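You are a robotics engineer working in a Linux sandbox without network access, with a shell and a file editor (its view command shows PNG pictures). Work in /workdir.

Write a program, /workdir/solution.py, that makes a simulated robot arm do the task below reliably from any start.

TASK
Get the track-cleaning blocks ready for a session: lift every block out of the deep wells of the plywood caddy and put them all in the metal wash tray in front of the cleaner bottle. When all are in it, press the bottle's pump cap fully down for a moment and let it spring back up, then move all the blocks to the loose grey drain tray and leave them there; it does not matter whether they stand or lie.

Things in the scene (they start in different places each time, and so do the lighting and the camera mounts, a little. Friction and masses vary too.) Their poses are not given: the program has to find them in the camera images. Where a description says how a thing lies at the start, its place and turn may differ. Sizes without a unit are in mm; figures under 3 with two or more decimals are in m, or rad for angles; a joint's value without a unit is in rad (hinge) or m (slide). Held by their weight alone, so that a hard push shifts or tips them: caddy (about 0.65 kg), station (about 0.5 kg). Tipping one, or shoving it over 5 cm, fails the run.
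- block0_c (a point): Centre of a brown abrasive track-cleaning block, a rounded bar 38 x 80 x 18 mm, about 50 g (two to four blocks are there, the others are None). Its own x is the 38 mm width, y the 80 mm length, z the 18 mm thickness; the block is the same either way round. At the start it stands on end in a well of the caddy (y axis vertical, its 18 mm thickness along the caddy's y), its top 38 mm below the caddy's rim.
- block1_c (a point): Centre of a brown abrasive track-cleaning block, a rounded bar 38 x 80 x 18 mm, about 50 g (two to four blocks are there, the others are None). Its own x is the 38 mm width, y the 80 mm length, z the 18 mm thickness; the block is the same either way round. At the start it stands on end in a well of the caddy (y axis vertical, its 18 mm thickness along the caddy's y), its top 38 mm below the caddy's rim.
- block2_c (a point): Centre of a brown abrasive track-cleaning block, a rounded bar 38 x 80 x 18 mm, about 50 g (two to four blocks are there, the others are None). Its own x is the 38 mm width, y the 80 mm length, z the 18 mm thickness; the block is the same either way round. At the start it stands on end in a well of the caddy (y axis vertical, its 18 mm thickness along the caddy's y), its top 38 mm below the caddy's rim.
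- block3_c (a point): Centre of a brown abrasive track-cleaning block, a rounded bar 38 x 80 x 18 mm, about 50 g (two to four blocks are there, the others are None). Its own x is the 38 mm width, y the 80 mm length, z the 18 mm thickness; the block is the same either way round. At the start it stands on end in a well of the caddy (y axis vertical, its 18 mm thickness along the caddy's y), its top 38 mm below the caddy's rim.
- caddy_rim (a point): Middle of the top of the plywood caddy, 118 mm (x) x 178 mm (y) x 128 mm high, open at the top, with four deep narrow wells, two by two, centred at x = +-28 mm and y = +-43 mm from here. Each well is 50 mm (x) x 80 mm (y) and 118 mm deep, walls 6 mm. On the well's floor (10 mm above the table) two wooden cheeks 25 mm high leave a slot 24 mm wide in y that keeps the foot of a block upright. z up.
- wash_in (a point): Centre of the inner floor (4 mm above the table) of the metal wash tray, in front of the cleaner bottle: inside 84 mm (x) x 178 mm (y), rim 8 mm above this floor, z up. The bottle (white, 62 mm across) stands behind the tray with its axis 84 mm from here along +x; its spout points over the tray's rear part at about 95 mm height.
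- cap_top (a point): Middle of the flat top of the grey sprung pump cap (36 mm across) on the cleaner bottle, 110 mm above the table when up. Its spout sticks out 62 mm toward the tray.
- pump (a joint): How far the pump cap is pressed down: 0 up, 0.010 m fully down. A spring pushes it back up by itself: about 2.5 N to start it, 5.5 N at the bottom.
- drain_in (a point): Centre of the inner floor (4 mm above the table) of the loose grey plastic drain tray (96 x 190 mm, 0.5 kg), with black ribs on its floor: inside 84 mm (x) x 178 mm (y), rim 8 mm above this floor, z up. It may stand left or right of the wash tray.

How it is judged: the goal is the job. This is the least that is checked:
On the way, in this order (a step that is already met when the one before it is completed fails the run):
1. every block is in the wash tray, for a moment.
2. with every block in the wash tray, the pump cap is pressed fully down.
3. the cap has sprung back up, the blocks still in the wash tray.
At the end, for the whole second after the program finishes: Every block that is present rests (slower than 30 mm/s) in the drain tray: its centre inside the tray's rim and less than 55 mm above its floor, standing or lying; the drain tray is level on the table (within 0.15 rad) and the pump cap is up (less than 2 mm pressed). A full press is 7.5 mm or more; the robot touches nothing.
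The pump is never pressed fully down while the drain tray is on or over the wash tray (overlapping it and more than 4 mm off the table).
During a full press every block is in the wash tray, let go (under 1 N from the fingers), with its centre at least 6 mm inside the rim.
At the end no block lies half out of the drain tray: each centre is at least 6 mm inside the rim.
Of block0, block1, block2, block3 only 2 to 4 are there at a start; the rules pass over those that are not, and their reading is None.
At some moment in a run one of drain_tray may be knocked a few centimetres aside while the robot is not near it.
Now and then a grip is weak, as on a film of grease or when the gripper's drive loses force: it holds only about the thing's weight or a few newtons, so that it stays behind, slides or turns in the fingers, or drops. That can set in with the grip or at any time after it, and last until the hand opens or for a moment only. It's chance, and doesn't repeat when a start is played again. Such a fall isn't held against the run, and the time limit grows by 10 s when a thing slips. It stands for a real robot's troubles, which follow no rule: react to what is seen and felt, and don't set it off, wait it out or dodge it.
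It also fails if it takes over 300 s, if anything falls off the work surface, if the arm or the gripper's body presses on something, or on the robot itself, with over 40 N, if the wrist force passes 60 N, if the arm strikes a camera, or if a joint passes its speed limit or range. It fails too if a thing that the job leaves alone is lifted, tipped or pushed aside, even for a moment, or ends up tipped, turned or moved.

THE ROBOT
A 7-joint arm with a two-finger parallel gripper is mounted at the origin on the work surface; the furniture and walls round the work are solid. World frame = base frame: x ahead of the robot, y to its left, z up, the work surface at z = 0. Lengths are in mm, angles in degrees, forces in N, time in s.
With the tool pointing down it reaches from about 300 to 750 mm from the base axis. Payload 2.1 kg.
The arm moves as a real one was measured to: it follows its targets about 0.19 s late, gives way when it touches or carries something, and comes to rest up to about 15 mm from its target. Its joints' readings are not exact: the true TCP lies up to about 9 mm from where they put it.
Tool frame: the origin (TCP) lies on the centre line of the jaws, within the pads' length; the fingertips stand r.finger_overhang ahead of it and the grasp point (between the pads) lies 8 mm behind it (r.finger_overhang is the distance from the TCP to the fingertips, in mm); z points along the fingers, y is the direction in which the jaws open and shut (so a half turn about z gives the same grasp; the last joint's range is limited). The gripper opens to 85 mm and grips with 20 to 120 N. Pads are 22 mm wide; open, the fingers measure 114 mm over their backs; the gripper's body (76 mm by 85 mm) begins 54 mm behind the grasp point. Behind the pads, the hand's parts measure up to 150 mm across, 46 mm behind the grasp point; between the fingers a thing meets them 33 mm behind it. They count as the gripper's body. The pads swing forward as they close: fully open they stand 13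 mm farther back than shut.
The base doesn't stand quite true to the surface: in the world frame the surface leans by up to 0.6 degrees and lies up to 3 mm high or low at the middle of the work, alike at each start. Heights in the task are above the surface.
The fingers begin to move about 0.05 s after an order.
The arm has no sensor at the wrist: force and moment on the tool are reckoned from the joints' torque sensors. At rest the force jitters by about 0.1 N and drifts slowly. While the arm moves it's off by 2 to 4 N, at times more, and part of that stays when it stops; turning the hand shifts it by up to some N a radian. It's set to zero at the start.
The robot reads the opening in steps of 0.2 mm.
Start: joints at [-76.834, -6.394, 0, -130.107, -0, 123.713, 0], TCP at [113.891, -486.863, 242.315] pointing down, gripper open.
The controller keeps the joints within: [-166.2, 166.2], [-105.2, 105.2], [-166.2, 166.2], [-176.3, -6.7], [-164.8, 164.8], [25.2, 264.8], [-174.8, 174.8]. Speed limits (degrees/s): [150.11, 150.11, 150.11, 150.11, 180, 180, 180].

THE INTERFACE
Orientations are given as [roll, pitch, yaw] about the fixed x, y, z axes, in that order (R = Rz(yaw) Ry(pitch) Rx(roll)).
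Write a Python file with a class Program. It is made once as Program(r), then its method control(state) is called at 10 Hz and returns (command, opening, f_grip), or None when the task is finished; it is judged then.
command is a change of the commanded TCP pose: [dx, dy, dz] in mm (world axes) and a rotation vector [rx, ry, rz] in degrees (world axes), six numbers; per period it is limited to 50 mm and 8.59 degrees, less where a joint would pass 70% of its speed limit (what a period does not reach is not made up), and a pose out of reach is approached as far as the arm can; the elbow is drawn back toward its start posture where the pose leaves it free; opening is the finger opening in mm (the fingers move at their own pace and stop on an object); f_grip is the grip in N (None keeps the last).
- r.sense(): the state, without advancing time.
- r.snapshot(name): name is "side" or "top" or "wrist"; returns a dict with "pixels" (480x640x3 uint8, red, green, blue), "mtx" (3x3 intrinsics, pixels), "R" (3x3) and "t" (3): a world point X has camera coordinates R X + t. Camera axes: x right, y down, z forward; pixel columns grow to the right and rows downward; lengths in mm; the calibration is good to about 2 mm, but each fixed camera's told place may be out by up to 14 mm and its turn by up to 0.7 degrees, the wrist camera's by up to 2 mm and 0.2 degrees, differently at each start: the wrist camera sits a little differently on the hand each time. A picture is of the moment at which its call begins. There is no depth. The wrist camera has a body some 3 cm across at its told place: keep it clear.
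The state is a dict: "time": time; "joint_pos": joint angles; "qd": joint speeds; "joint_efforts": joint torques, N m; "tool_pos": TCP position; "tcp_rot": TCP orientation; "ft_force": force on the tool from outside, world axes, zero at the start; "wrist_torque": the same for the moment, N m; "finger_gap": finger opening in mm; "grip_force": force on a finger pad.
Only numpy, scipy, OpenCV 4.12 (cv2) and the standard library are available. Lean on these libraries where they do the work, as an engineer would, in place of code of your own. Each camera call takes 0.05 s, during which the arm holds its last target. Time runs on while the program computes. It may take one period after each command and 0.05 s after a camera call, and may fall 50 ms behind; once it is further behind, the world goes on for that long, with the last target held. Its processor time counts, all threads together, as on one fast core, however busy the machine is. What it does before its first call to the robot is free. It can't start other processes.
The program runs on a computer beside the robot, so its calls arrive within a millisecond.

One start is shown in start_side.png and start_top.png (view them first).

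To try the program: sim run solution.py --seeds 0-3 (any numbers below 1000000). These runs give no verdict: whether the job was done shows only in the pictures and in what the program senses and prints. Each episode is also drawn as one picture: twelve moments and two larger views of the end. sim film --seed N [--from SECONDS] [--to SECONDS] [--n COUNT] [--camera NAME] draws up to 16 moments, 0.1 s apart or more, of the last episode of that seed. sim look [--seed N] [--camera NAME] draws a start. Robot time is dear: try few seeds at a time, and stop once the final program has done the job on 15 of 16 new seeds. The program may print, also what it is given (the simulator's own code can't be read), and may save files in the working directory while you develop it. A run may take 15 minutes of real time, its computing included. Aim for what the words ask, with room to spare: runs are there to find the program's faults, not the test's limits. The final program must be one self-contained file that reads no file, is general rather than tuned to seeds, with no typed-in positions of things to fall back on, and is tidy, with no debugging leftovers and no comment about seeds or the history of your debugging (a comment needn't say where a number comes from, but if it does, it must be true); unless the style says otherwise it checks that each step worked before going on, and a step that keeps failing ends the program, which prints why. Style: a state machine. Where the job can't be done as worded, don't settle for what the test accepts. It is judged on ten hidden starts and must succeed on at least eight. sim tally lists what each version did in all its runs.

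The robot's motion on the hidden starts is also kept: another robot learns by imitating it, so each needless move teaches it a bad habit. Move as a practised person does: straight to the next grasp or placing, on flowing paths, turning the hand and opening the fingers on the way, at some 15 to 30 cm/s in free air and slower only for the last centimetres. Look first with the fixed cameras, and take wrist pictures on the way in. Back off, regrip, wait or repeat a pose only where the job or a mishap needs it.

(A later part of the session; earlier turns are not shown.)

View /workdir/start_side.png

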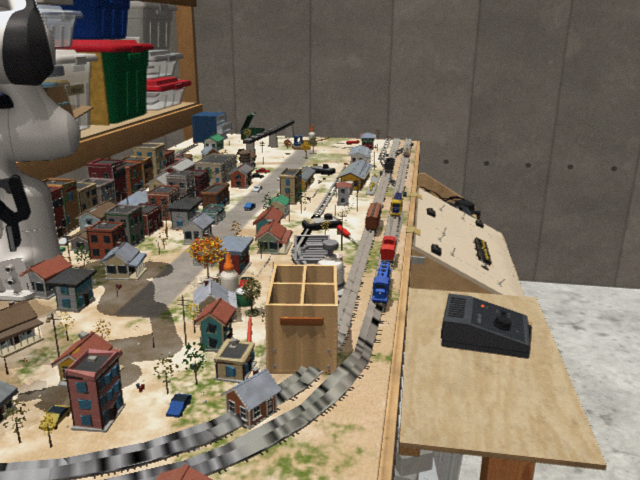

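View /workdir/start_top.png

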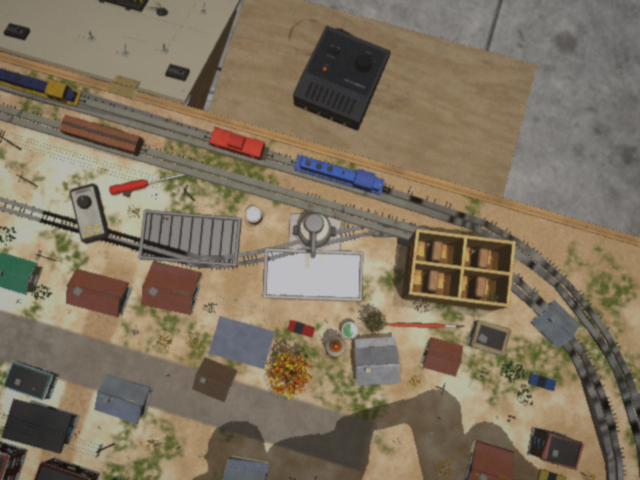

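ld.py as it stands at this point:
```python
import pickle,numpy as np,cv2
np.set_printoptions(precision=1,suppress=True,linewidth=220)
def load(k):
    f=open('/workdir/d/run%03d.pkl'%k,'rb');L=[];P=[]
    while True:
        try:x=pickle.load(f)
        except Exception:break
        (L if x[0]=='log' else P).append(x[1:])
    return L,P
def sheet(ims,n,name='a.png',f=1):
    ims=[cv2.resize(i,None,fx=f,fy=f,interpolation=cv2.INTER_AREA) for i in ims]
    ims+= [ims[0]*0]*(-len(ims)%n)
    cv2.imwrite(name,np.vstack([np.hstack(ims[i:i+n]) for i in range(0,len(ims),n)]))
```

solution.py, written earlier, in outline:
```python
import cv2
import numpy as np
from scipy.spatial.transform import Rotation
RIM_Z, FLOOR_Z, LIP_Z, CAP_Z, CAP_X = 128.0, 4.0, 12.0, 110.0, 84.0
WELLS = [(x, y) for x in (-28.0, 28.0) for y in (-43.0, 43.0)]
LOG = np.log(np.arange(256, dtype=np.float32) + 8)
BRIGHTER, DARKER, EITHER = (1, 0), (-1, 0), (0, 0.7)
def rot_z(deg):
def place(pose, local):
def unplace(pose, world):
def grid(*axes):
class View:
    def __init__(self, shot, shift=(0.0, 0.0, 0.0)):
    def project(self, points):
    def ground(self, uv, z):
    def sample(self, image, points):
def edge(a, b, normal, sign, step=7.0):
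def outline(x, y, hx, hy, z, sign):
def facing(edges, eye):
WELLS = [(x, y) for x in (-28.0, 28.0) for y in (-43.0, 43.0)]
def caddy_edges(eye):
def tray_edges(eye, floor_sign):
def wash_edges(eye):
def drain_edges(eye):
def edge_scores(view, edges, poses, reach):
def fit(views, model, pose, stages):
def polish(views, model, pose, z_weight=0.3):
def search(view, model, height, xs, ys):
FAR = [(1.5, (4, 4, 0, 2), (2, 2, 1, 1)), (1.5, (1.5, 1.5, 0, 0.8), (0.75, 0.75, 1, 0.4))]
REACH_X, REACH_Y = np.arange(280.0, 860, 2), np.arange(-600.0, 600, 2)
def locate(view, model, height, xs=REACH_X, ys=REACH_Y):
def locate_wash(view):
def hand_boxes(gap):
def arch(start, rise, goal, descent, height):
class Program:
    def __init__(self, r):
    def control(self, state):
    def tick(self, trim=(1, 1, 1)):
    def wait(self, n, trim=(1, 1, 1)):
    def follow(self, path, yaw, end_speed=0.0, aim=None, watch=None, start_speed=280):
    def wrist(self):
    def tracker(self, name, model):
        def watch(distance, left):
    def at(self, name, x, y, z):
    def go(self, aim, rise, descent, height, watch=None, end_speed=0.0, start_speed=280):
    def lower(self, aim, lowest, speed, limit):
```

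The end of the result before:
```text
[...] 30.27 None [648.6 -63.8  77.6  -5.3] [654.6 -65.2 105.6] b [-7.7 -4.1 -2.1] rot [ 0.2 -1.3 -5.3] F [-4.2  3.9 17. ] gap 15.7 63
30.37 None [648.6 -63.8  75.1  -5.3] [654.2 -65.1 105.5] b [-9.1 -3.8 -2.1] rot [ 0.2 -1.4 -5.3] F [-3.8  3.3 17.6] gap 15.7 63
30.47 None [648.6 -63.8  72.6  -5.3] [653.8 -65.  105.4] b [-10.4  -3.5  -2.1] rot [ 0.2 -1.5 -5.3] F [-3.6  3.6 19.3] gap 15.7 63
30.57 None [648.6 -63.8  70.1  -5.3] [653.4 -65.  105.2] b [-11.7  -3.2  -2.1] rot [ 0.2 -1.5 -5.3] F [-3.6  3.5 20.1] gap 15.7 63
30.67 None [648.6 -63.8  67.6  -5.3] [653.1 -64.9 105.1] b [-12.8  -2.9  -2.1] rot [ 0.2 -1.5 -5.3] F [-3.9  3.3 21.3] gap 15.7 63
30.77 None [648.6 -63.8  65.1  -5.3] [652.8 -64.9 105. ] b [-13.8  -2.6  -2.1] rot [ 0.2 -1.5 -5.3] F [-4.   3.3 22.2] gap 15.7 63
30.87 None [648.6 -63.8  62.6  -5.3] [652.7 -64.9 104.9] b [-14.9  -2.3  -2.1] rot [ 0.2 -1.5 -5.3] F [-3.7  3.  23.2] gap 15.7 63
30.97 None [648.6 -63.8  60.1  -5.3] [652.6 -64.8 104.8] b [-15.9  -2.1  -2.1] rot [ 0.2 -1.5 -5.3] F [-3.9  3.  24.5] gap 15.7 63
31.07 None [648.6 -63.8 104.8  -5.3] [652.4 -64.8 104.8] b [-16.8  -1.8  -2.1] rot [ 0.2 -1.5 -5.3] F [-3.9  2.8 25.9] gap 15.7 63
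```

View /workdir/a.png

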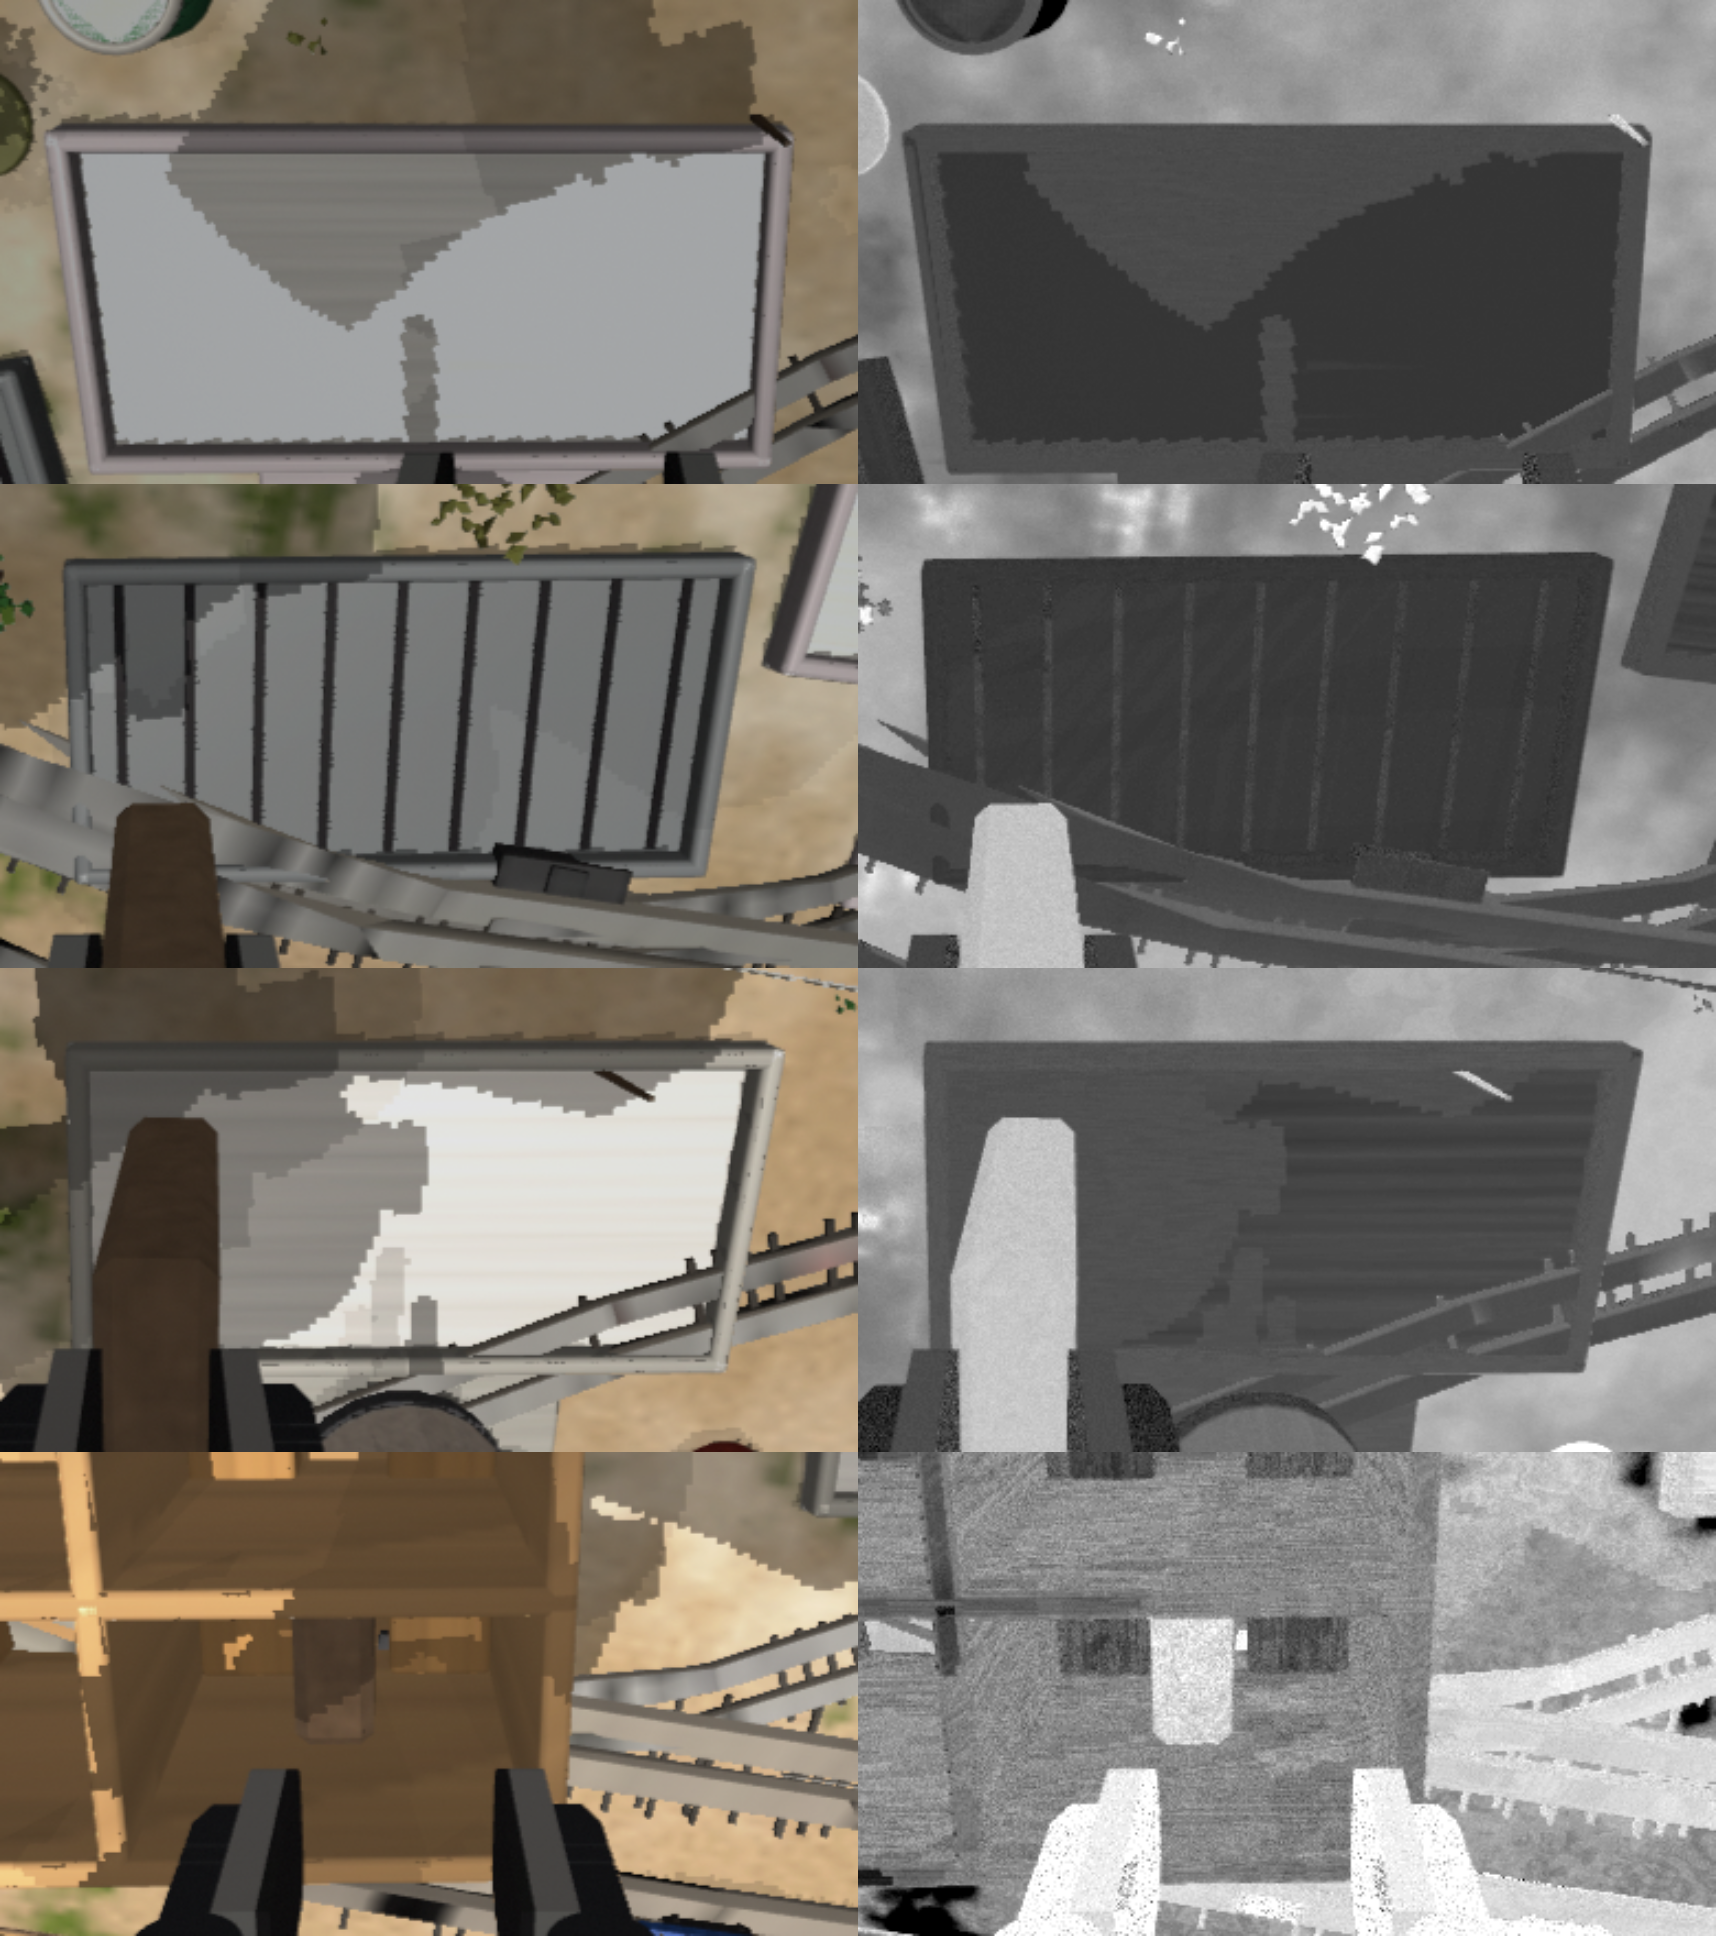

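```bash
cd /workdir; cat > idn.py <<'E'
from ld import *
from scipy.spatial.transform import Rotation as Ro
DH=[(0,333,0),(0,0,-90),(0,316,90),(82.5,0,90),(-82.5,384,-90),(0,0,90),(88,0,90)]
def fk(q,tool=0):
    T=np.eye(4);ax=[];o=[]
    for (a,d,al),t in zip(DH,np.radians(q)):
        al=np.radians(al);ca,sa,c,s=np.cos(al),np.sin(al),np.cos(t),np.sin(t)
        T=T@np.array([[c,-s,0,a],[s*ca,c*ca,-sa,-d*sa],[s*sa,c*sa,ca,d*ca],[0,0,0,1]]);ax.append(T[:3,2]);o.append(T[:3,3])
    return T,np.array(ax),np.array(o)
def jac(q,p):
    T,ax,o=fk(q); return np.vstack([np.cross(ax,p-o).T*np.pi/180,ax.T])
if __name__=='__main__':
  rows=[]
  for k in (1,):
    L,P=load(k)
    T,_,_=fk(L[0][0]['joint_pos']);print(T[:3,:3].T@(L[0][0]['tool_pos']-T[:3,3]),Ro.from_matrix(T[:3,:3]).as_euler('xyz',degrees=True))
    off=np.array([113.891,-486.863,242.315])-L[0][0]['tool_pos']
    for a,b,c in zip(L[1:],L[2:],L[3:]):
        st=b[0];J=jac(st['joint_pos'],st['tool_pos'])
        Rc=Ro.from_rotvec([a[2][3],a[2][4],0],degrees=True)*Ro.from_euler('xyz',[180,0,a[1][3]+a[2][5]],degrees=True)
        e=np.r_[a[1][:3]+a[2][:3]+off-st['tool_pos'],(Rc*Ro.from_euler('xyz',st['tcp_rot'],degrees=True).inv()).as_rotvec(degrees=True)]
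        rows.append(np.r_[st['time'],np.linalg.pinv(J)@e,st['qd'],(c[0]['qd']-a[0]['qd'])/(c[0]['time']-a[0]['time']),st['ft_force'][2]])
  R=np.array(rows);R=R[(np.abs(R[:,-1])<3)&(R[:,0]>4)]
  im=np.full((900,1800,3),255,np.uint8)
  for j in range(7):
    e,v,ac=R[:,1+j],R[:,8+j],R[:,15+j];m=np.abs(v)>1
    A=np.c_[v,np.sign(v),ac,v*0+1];w=np.linalg.lstsq(A[m],e[m],rcond=None)[0]
    print(j+1,m.sum(),np.array2string(w,precision=3),'%.2f'%(e-A@w)[m].std())
    cx,cy=225+450*(j%4),225+450*(j//4);cv2.line(im,(cx-200,cy),(cx+200,cy),(0,0,0));cv2.line(im,(cx,cy-200),(cx,cy+200),(0,0,0))
    for x,y in zip(v,e-w[2]*ac):cv2.circle(im,(int(cx+x*8),int(cy-y*35)),2,(200,0,0),-1)
  cv2.imwrite('a.png',im)
E
python3 idn.py
```

View /workdir/a.png

```text
[  0.   -0.  269.4] [180.    0.1 -76.8]
1 268 [0.151 0.461 0.02  0.07 ] 0.44
2 367 [ 0.217  0.912  0.028 -0.839] 0.87
3 269 [0.1   0.327 0.    0.005] 0.38
4 358 [ 0.265  0.372  0.027 -0.915] 1.26
5 160 [ 0.202  0.964  0.009 -0.29 ] 0.40
6 363 [0.176 1.212 0.021 0.302] 0.80
7 222 [0.181 1.241 0.014 0.163] 0.53
```

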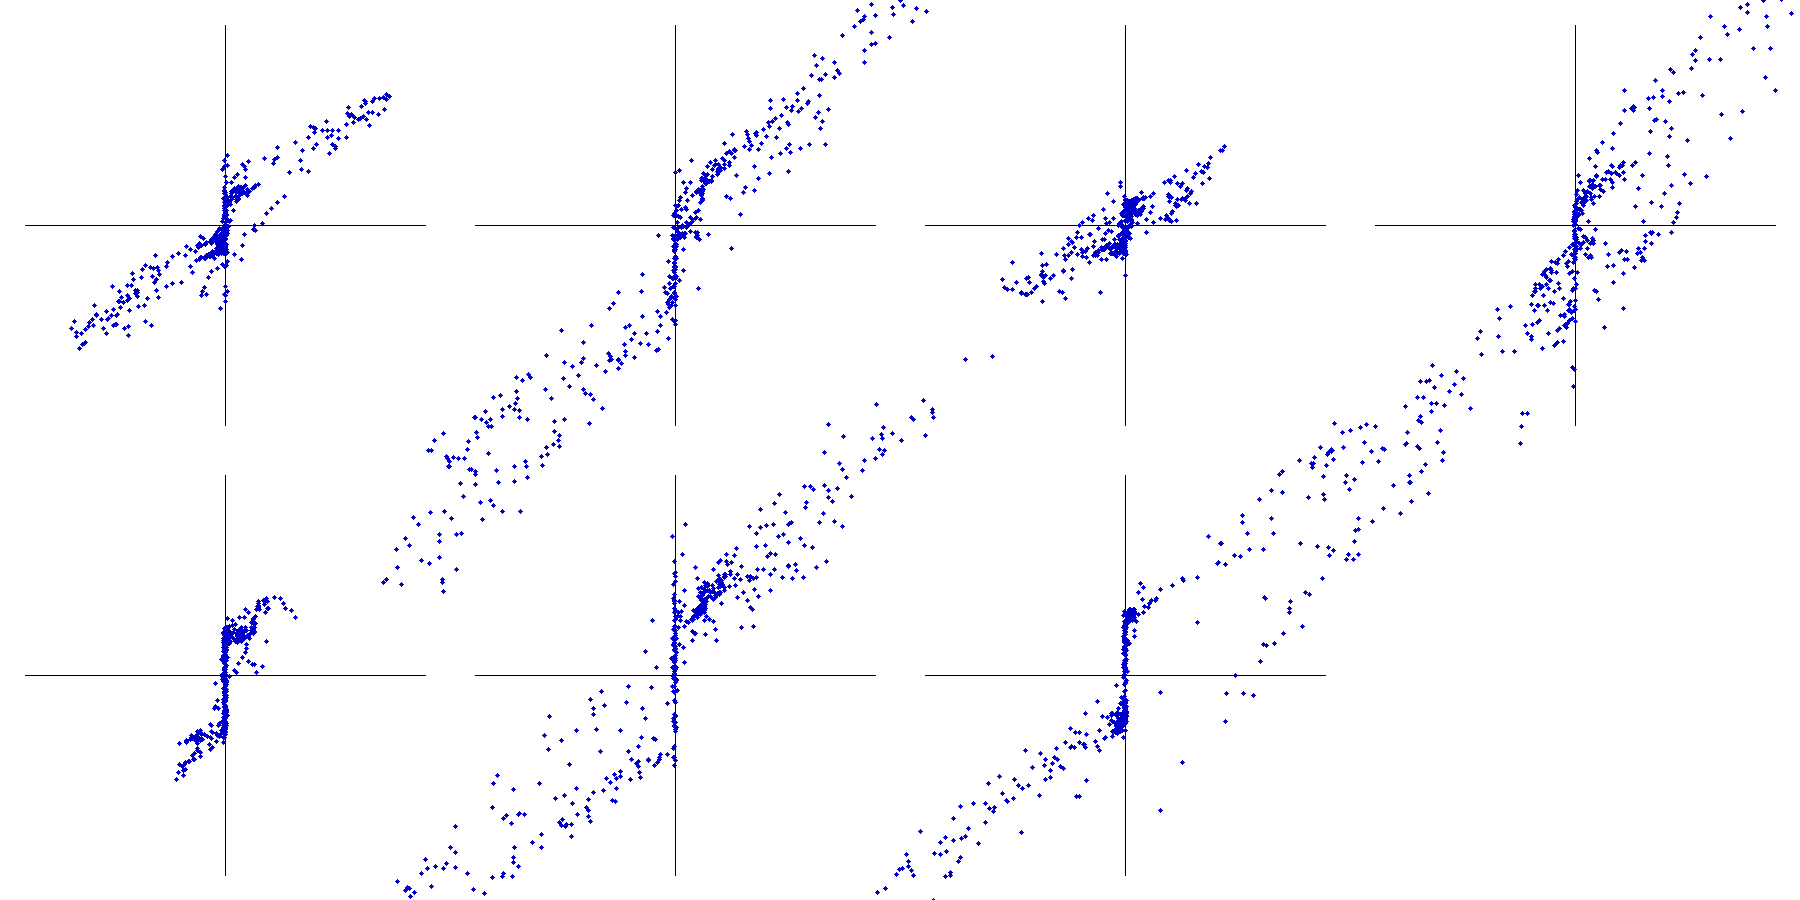

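```bash
cd /workdir; cat > idn2.py <<'E'
from idn import *
np.set_printoptions(precision=3)
L,P=load(1)
off=np.array([113.891,-486.863,242.315])-L[0][0]['tool_pos']
def cmd(a): return a[1][:3]+a[2][:3]+off, Ro.from_rotvec([a[2][3],a[2][4],0],degrees=True)*Ro.from_euler('xyz',[180,0,a[1][3]+a[2][5]],degrees=True)
def err(a,st):
    p,R=cmd(a); return np.r_[p-st['tool_pos'],(R*Ro.from_euler('xyz',st['tcp_rot'],degrees=True).inv()).as_rotvec(degrees=True)]
rows=[]
for i in range(40,len(L)-2):
    st=L[i][0]
    ts=np.diff([L[j][0]['time'] for j in (i-2,i-1,i,i+1)])
    if ts.max()>.11 or max(abs(L[j][0]['ft_force'][2]) for j in (i-1,i,i+1))>3: continue
    J=jac(st['joint_pos'],st['tool_pos']);Ji=np.linalg.pinv(J)
    rows.append([Ji@err(L[i-1],st),Ji@err(L[i-2],st),st['qd'],(L[i+1][0]['qd']-L[i-1][0]['qd'])/.2])
R=np.array(rows);print(R.shape)
for grp in ([1,3,5],[0,2,4,6]):
  for j in grp:
    m=np.abs(R[:,2,j])>.7
    A=np.c_[R[:,0,j]-R[:,1,j],R[:,2,grp],np.tanh(R[:,2,grp]/.5),R[:,3,grp],np.ones(len(R))]
    w=np.linalg.lstsq(A[m],R[m,0,j],rcond=None)[0];n=len(grp)
    print(j+1,m.sum(),'delay',w[0].round(2),'visc',w[1:1+n],'fric',w[1+n:1+2*n],'acc',w[1+2*n:1+3*n],'c',w[-1].round(2),'res %.2f'%(R[m,0,j]-A[m]@w).std())
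E
python3 idn2.py
```

```text
(318, 4, 7)
2 259 delay 0.77 visc [0.112 0.048 0.027] fric [0.711 0.369 0.114] acc [ 0.017 -0.004  0.   ] c -0.82 res 0.21
4 243 delay 0.87 visc [0.015 0.158 0.031] fric [ 0.55   0.709 -0.18 ] acc [0.005 0.004 0.   ] c -0.7 res 0.33
6 258 delay 0.88 visc [ 0.015 -0.041  0.067] fric [-0.045 -0.305  1.253] acc [ 0.012 -0.01  -0.005] c 0.18 res 0.21
1 202 delay 0.89 visc [ 0.021  0.005 -0.069  0.014] fric [ 0.532 -0.092 -0.071  0.144] acc [ 0.003 -0.001  0.002  0.004] c 0.13 res 0.17
3 217 delay 1.98 visc [-0.001 -0.003  0.051 -0.002] fric [-0.211  0.323  0.065 -0.136] acc [ 0.003 -0.01   0.004 -0.   ] c -0.04 res 0.15
5 69 delay 2.17 visc [ 0.033 -0.024 -0.029 -0.012] fric [-0.26   0.173  0.683 -0.232] acc [ 0.001  0.01  -0.01  -0.   ] c -0.28 res 0.13
7 153 delay 1.11 visc [-0.021  0.035 -0.008  0.084] fric [ 0.169 -0.395  0.033  1.029] acc [ 0.009  0.002 -0.021 -0.006] c 0.08 res 0.20
```

```bash
cd /workdir; cat > t4.py <<'E'
from ld import *
from solution import *
import glob
np.set_printoptions(precision=2)
ims=[]
for f in sorted(glob.glob('d/start*.pkl')):
    v=View(pickle.load(open(f,'rb'))['top']); p,s=locate(v,caddy_edges,128); w,_=locate_wash(v)
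    def col(pts):
        l=v.sample(v.log,pts[None])[0]; return np.median(np.c_[l[:,1],l[:,0]-l[:,2],l[:,0]+l[:,2]-2*l[:,1]],0)
    print('rim',col(place(p,grid([-56,0,56],np.arange(-80,80,5),[128]))),'white',col(place(w,grid([-20,0],np.arange(-70,70,5),[4]))),*[col(place(p,grid(x+np.arange(-12,13,2),y+np.arange(-5,6,2),[90]))) for x,y in WELLS])
    pts=place(p,grid(np.arange(-70,70,.5),np.arange(-100,100,.5),[90])).reshape(280,400,3); l=v.sample(v.log,pts)
    ims+=[np.clip(np.exp(l[...,::-1])-8,0,255).astype(np.uint8),cv2.cvtColor(np.clip((l[...,0]+l[...,2]-2*l[...,1])*700+180,0,255).astype(np.uint8),8)]
sheet(ims,4)
for k,i,pp in ((0,22,[(310,260),(310,350),(267,175),(415,190),(100,150),(200,50),(400,120),(20,300),(60,290),(610,240),(480,300)]),(1,17,[(313,240),(313,330),(120,200),(160,190),(300,140),(420,130),(250,100),(500,230),(520,245),(610,80)])):
    L,P=load(k);v=View(P[i][2])
    for x,y in pp:
        l=v.log[y-2:y+3,x-2:x+3].reshape(-1,3);print((x,y),np.median(np.c_[l[:,1],l[:,0]-l[:,2],l[:,0]+l[:,2]-2*l[:,1]],0))
E
python3 t4.py
```

View /workdir/a.png

```text
rim [ 5.05  0.68 -0.22] white [ 5.43  0.1  -0.01] [ 4.73  0.58 -0.03] [ 4.72  0.58 -0.04] [ 4.72  0.58 -0.04] [ 4.66  0.8  -0.11]
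rim [ 4.94  0.69 -0.19] white [5.41 0.07 0.  ] [ 4.69  0.57 -0.01] [ 4.7   0.56 -0.  ] [ 4.59  0.71 -0.13] [ 4.79  0.72 -0.17]
rim [ 5.17  0.64 -0.28] white [ 5.33  0.1  -0.02] [ 4.39  0.79 -0.19] [ 4.33  0.85 -0.18] [ 4.77  0.62 -0.05] [ 4.77  0.62 -0.05]
rim [ 5.03  0.75 -0.32] white [ 5.24  0.17 -0.1 ] [ 4.66  0.68 -0.07] [ 4.47  0.84 -0.26] [ 4.65  0.68 -0.06] [ 4.53  0.82 -0.25]
rim [ 5.09  0.54 -0.41] white [ 5.29 -0.07  0.04] [ 4.8   0.66 -0.05] [ 4.81  0.66 -0.04] [ 4.66  0.66 -0.31] [ 4.79  0.66 -0.04]
rim [ 4.88  0.57 -0.22] white [5.16 0.   0.04] [ 4.66  0.55 -0.01] [ 4.38  0.69 -0.12] [ 4.66  0.55 -0.01] [ 4.35  0.68 -0.11]
rim [ 5.19  0.42 -0.37] white [ 5.33 -0.04  0.02] [ 4.85  0.6  -0.05] [ 4.84  0.6  -0.05] [ 4.85  0.6  -0.05] [ 4.85  0.6  -0.06]
rim [ 4.94  0.6  -0.26] white [ 5.22 -0.01  0.02] [ 4.61  0.6  -0.03] [ 4.61  0.59 -0.02] [ 4.61  0.6  -0.03] [ 4.62  0.59 -0.02]
(310, 260) [ 3.89  0.46 -0.03]
(310, 350) [ 3.99  0.46 -0.02]
(267, 175) [ 4.02  0.46 -0.03]
(415, 190) [ 4.3   0.48 -0.02]
(100, 150) [ 4.43  0.55 -0.11]
(200, 50) [5.41 0.02 0.  ]
(400, 120) [ 4.67  0.09 -0.03]
(20, 300) [ 5.1   0.67 -0.18]
(60, 290) [ 4.42  1.11 -0.18]
(610, 240) [ 4.33  0.02 -0.02]
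(480, 300) [3.27 1.13 0.79]
(313, 240) [ 3.91  0.46 -0.05]
(313, 330) [ 4.33  0.48 -0.04]
(120, 200) [ 4.81  0.49 -0.05]
(160, 190) [ 3.75  0.45 -0.03]
(300, 140) [ 4.97  0.05 -0.02]
(420, 130) [ 4.98  0.34 -0.1 ]
(250, 100) [ 4.65  0.35 -0.11]
(500, 230) [ 4.13  0.57 -0.16]
(520, 245) [ 4.96  0.58 -0.17]
(610, 80) [ 3.86  0.14 -0.3 ]
```

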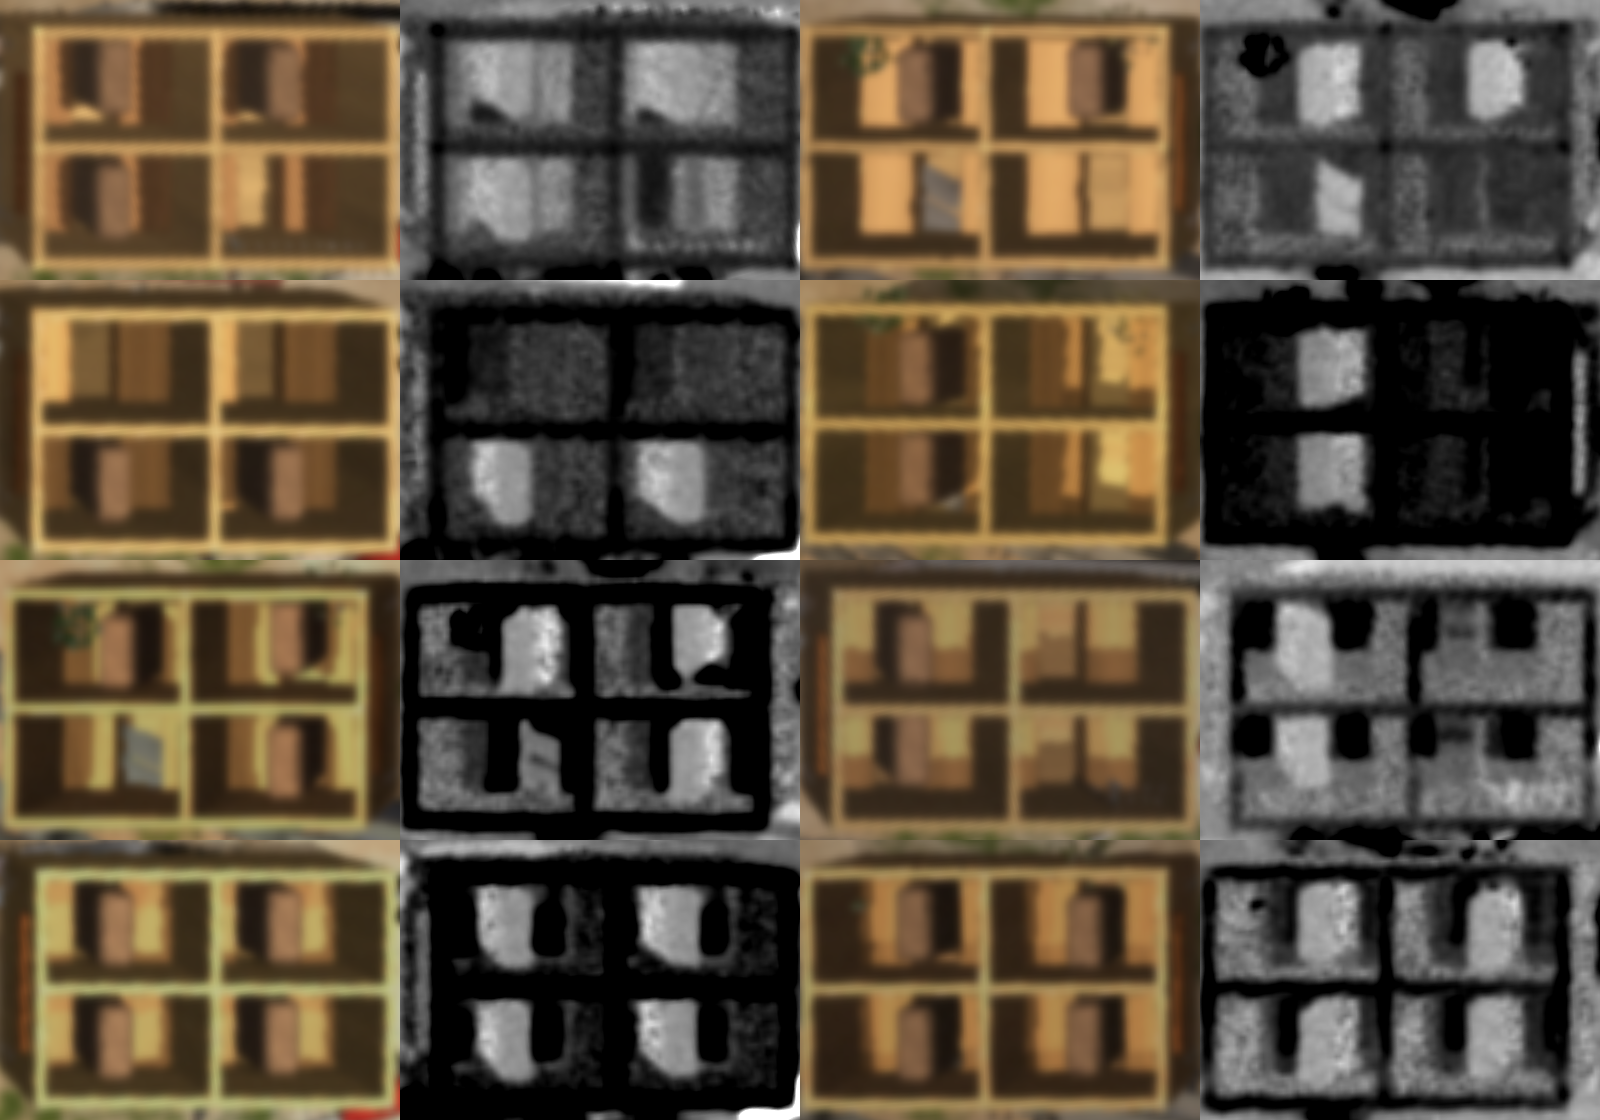

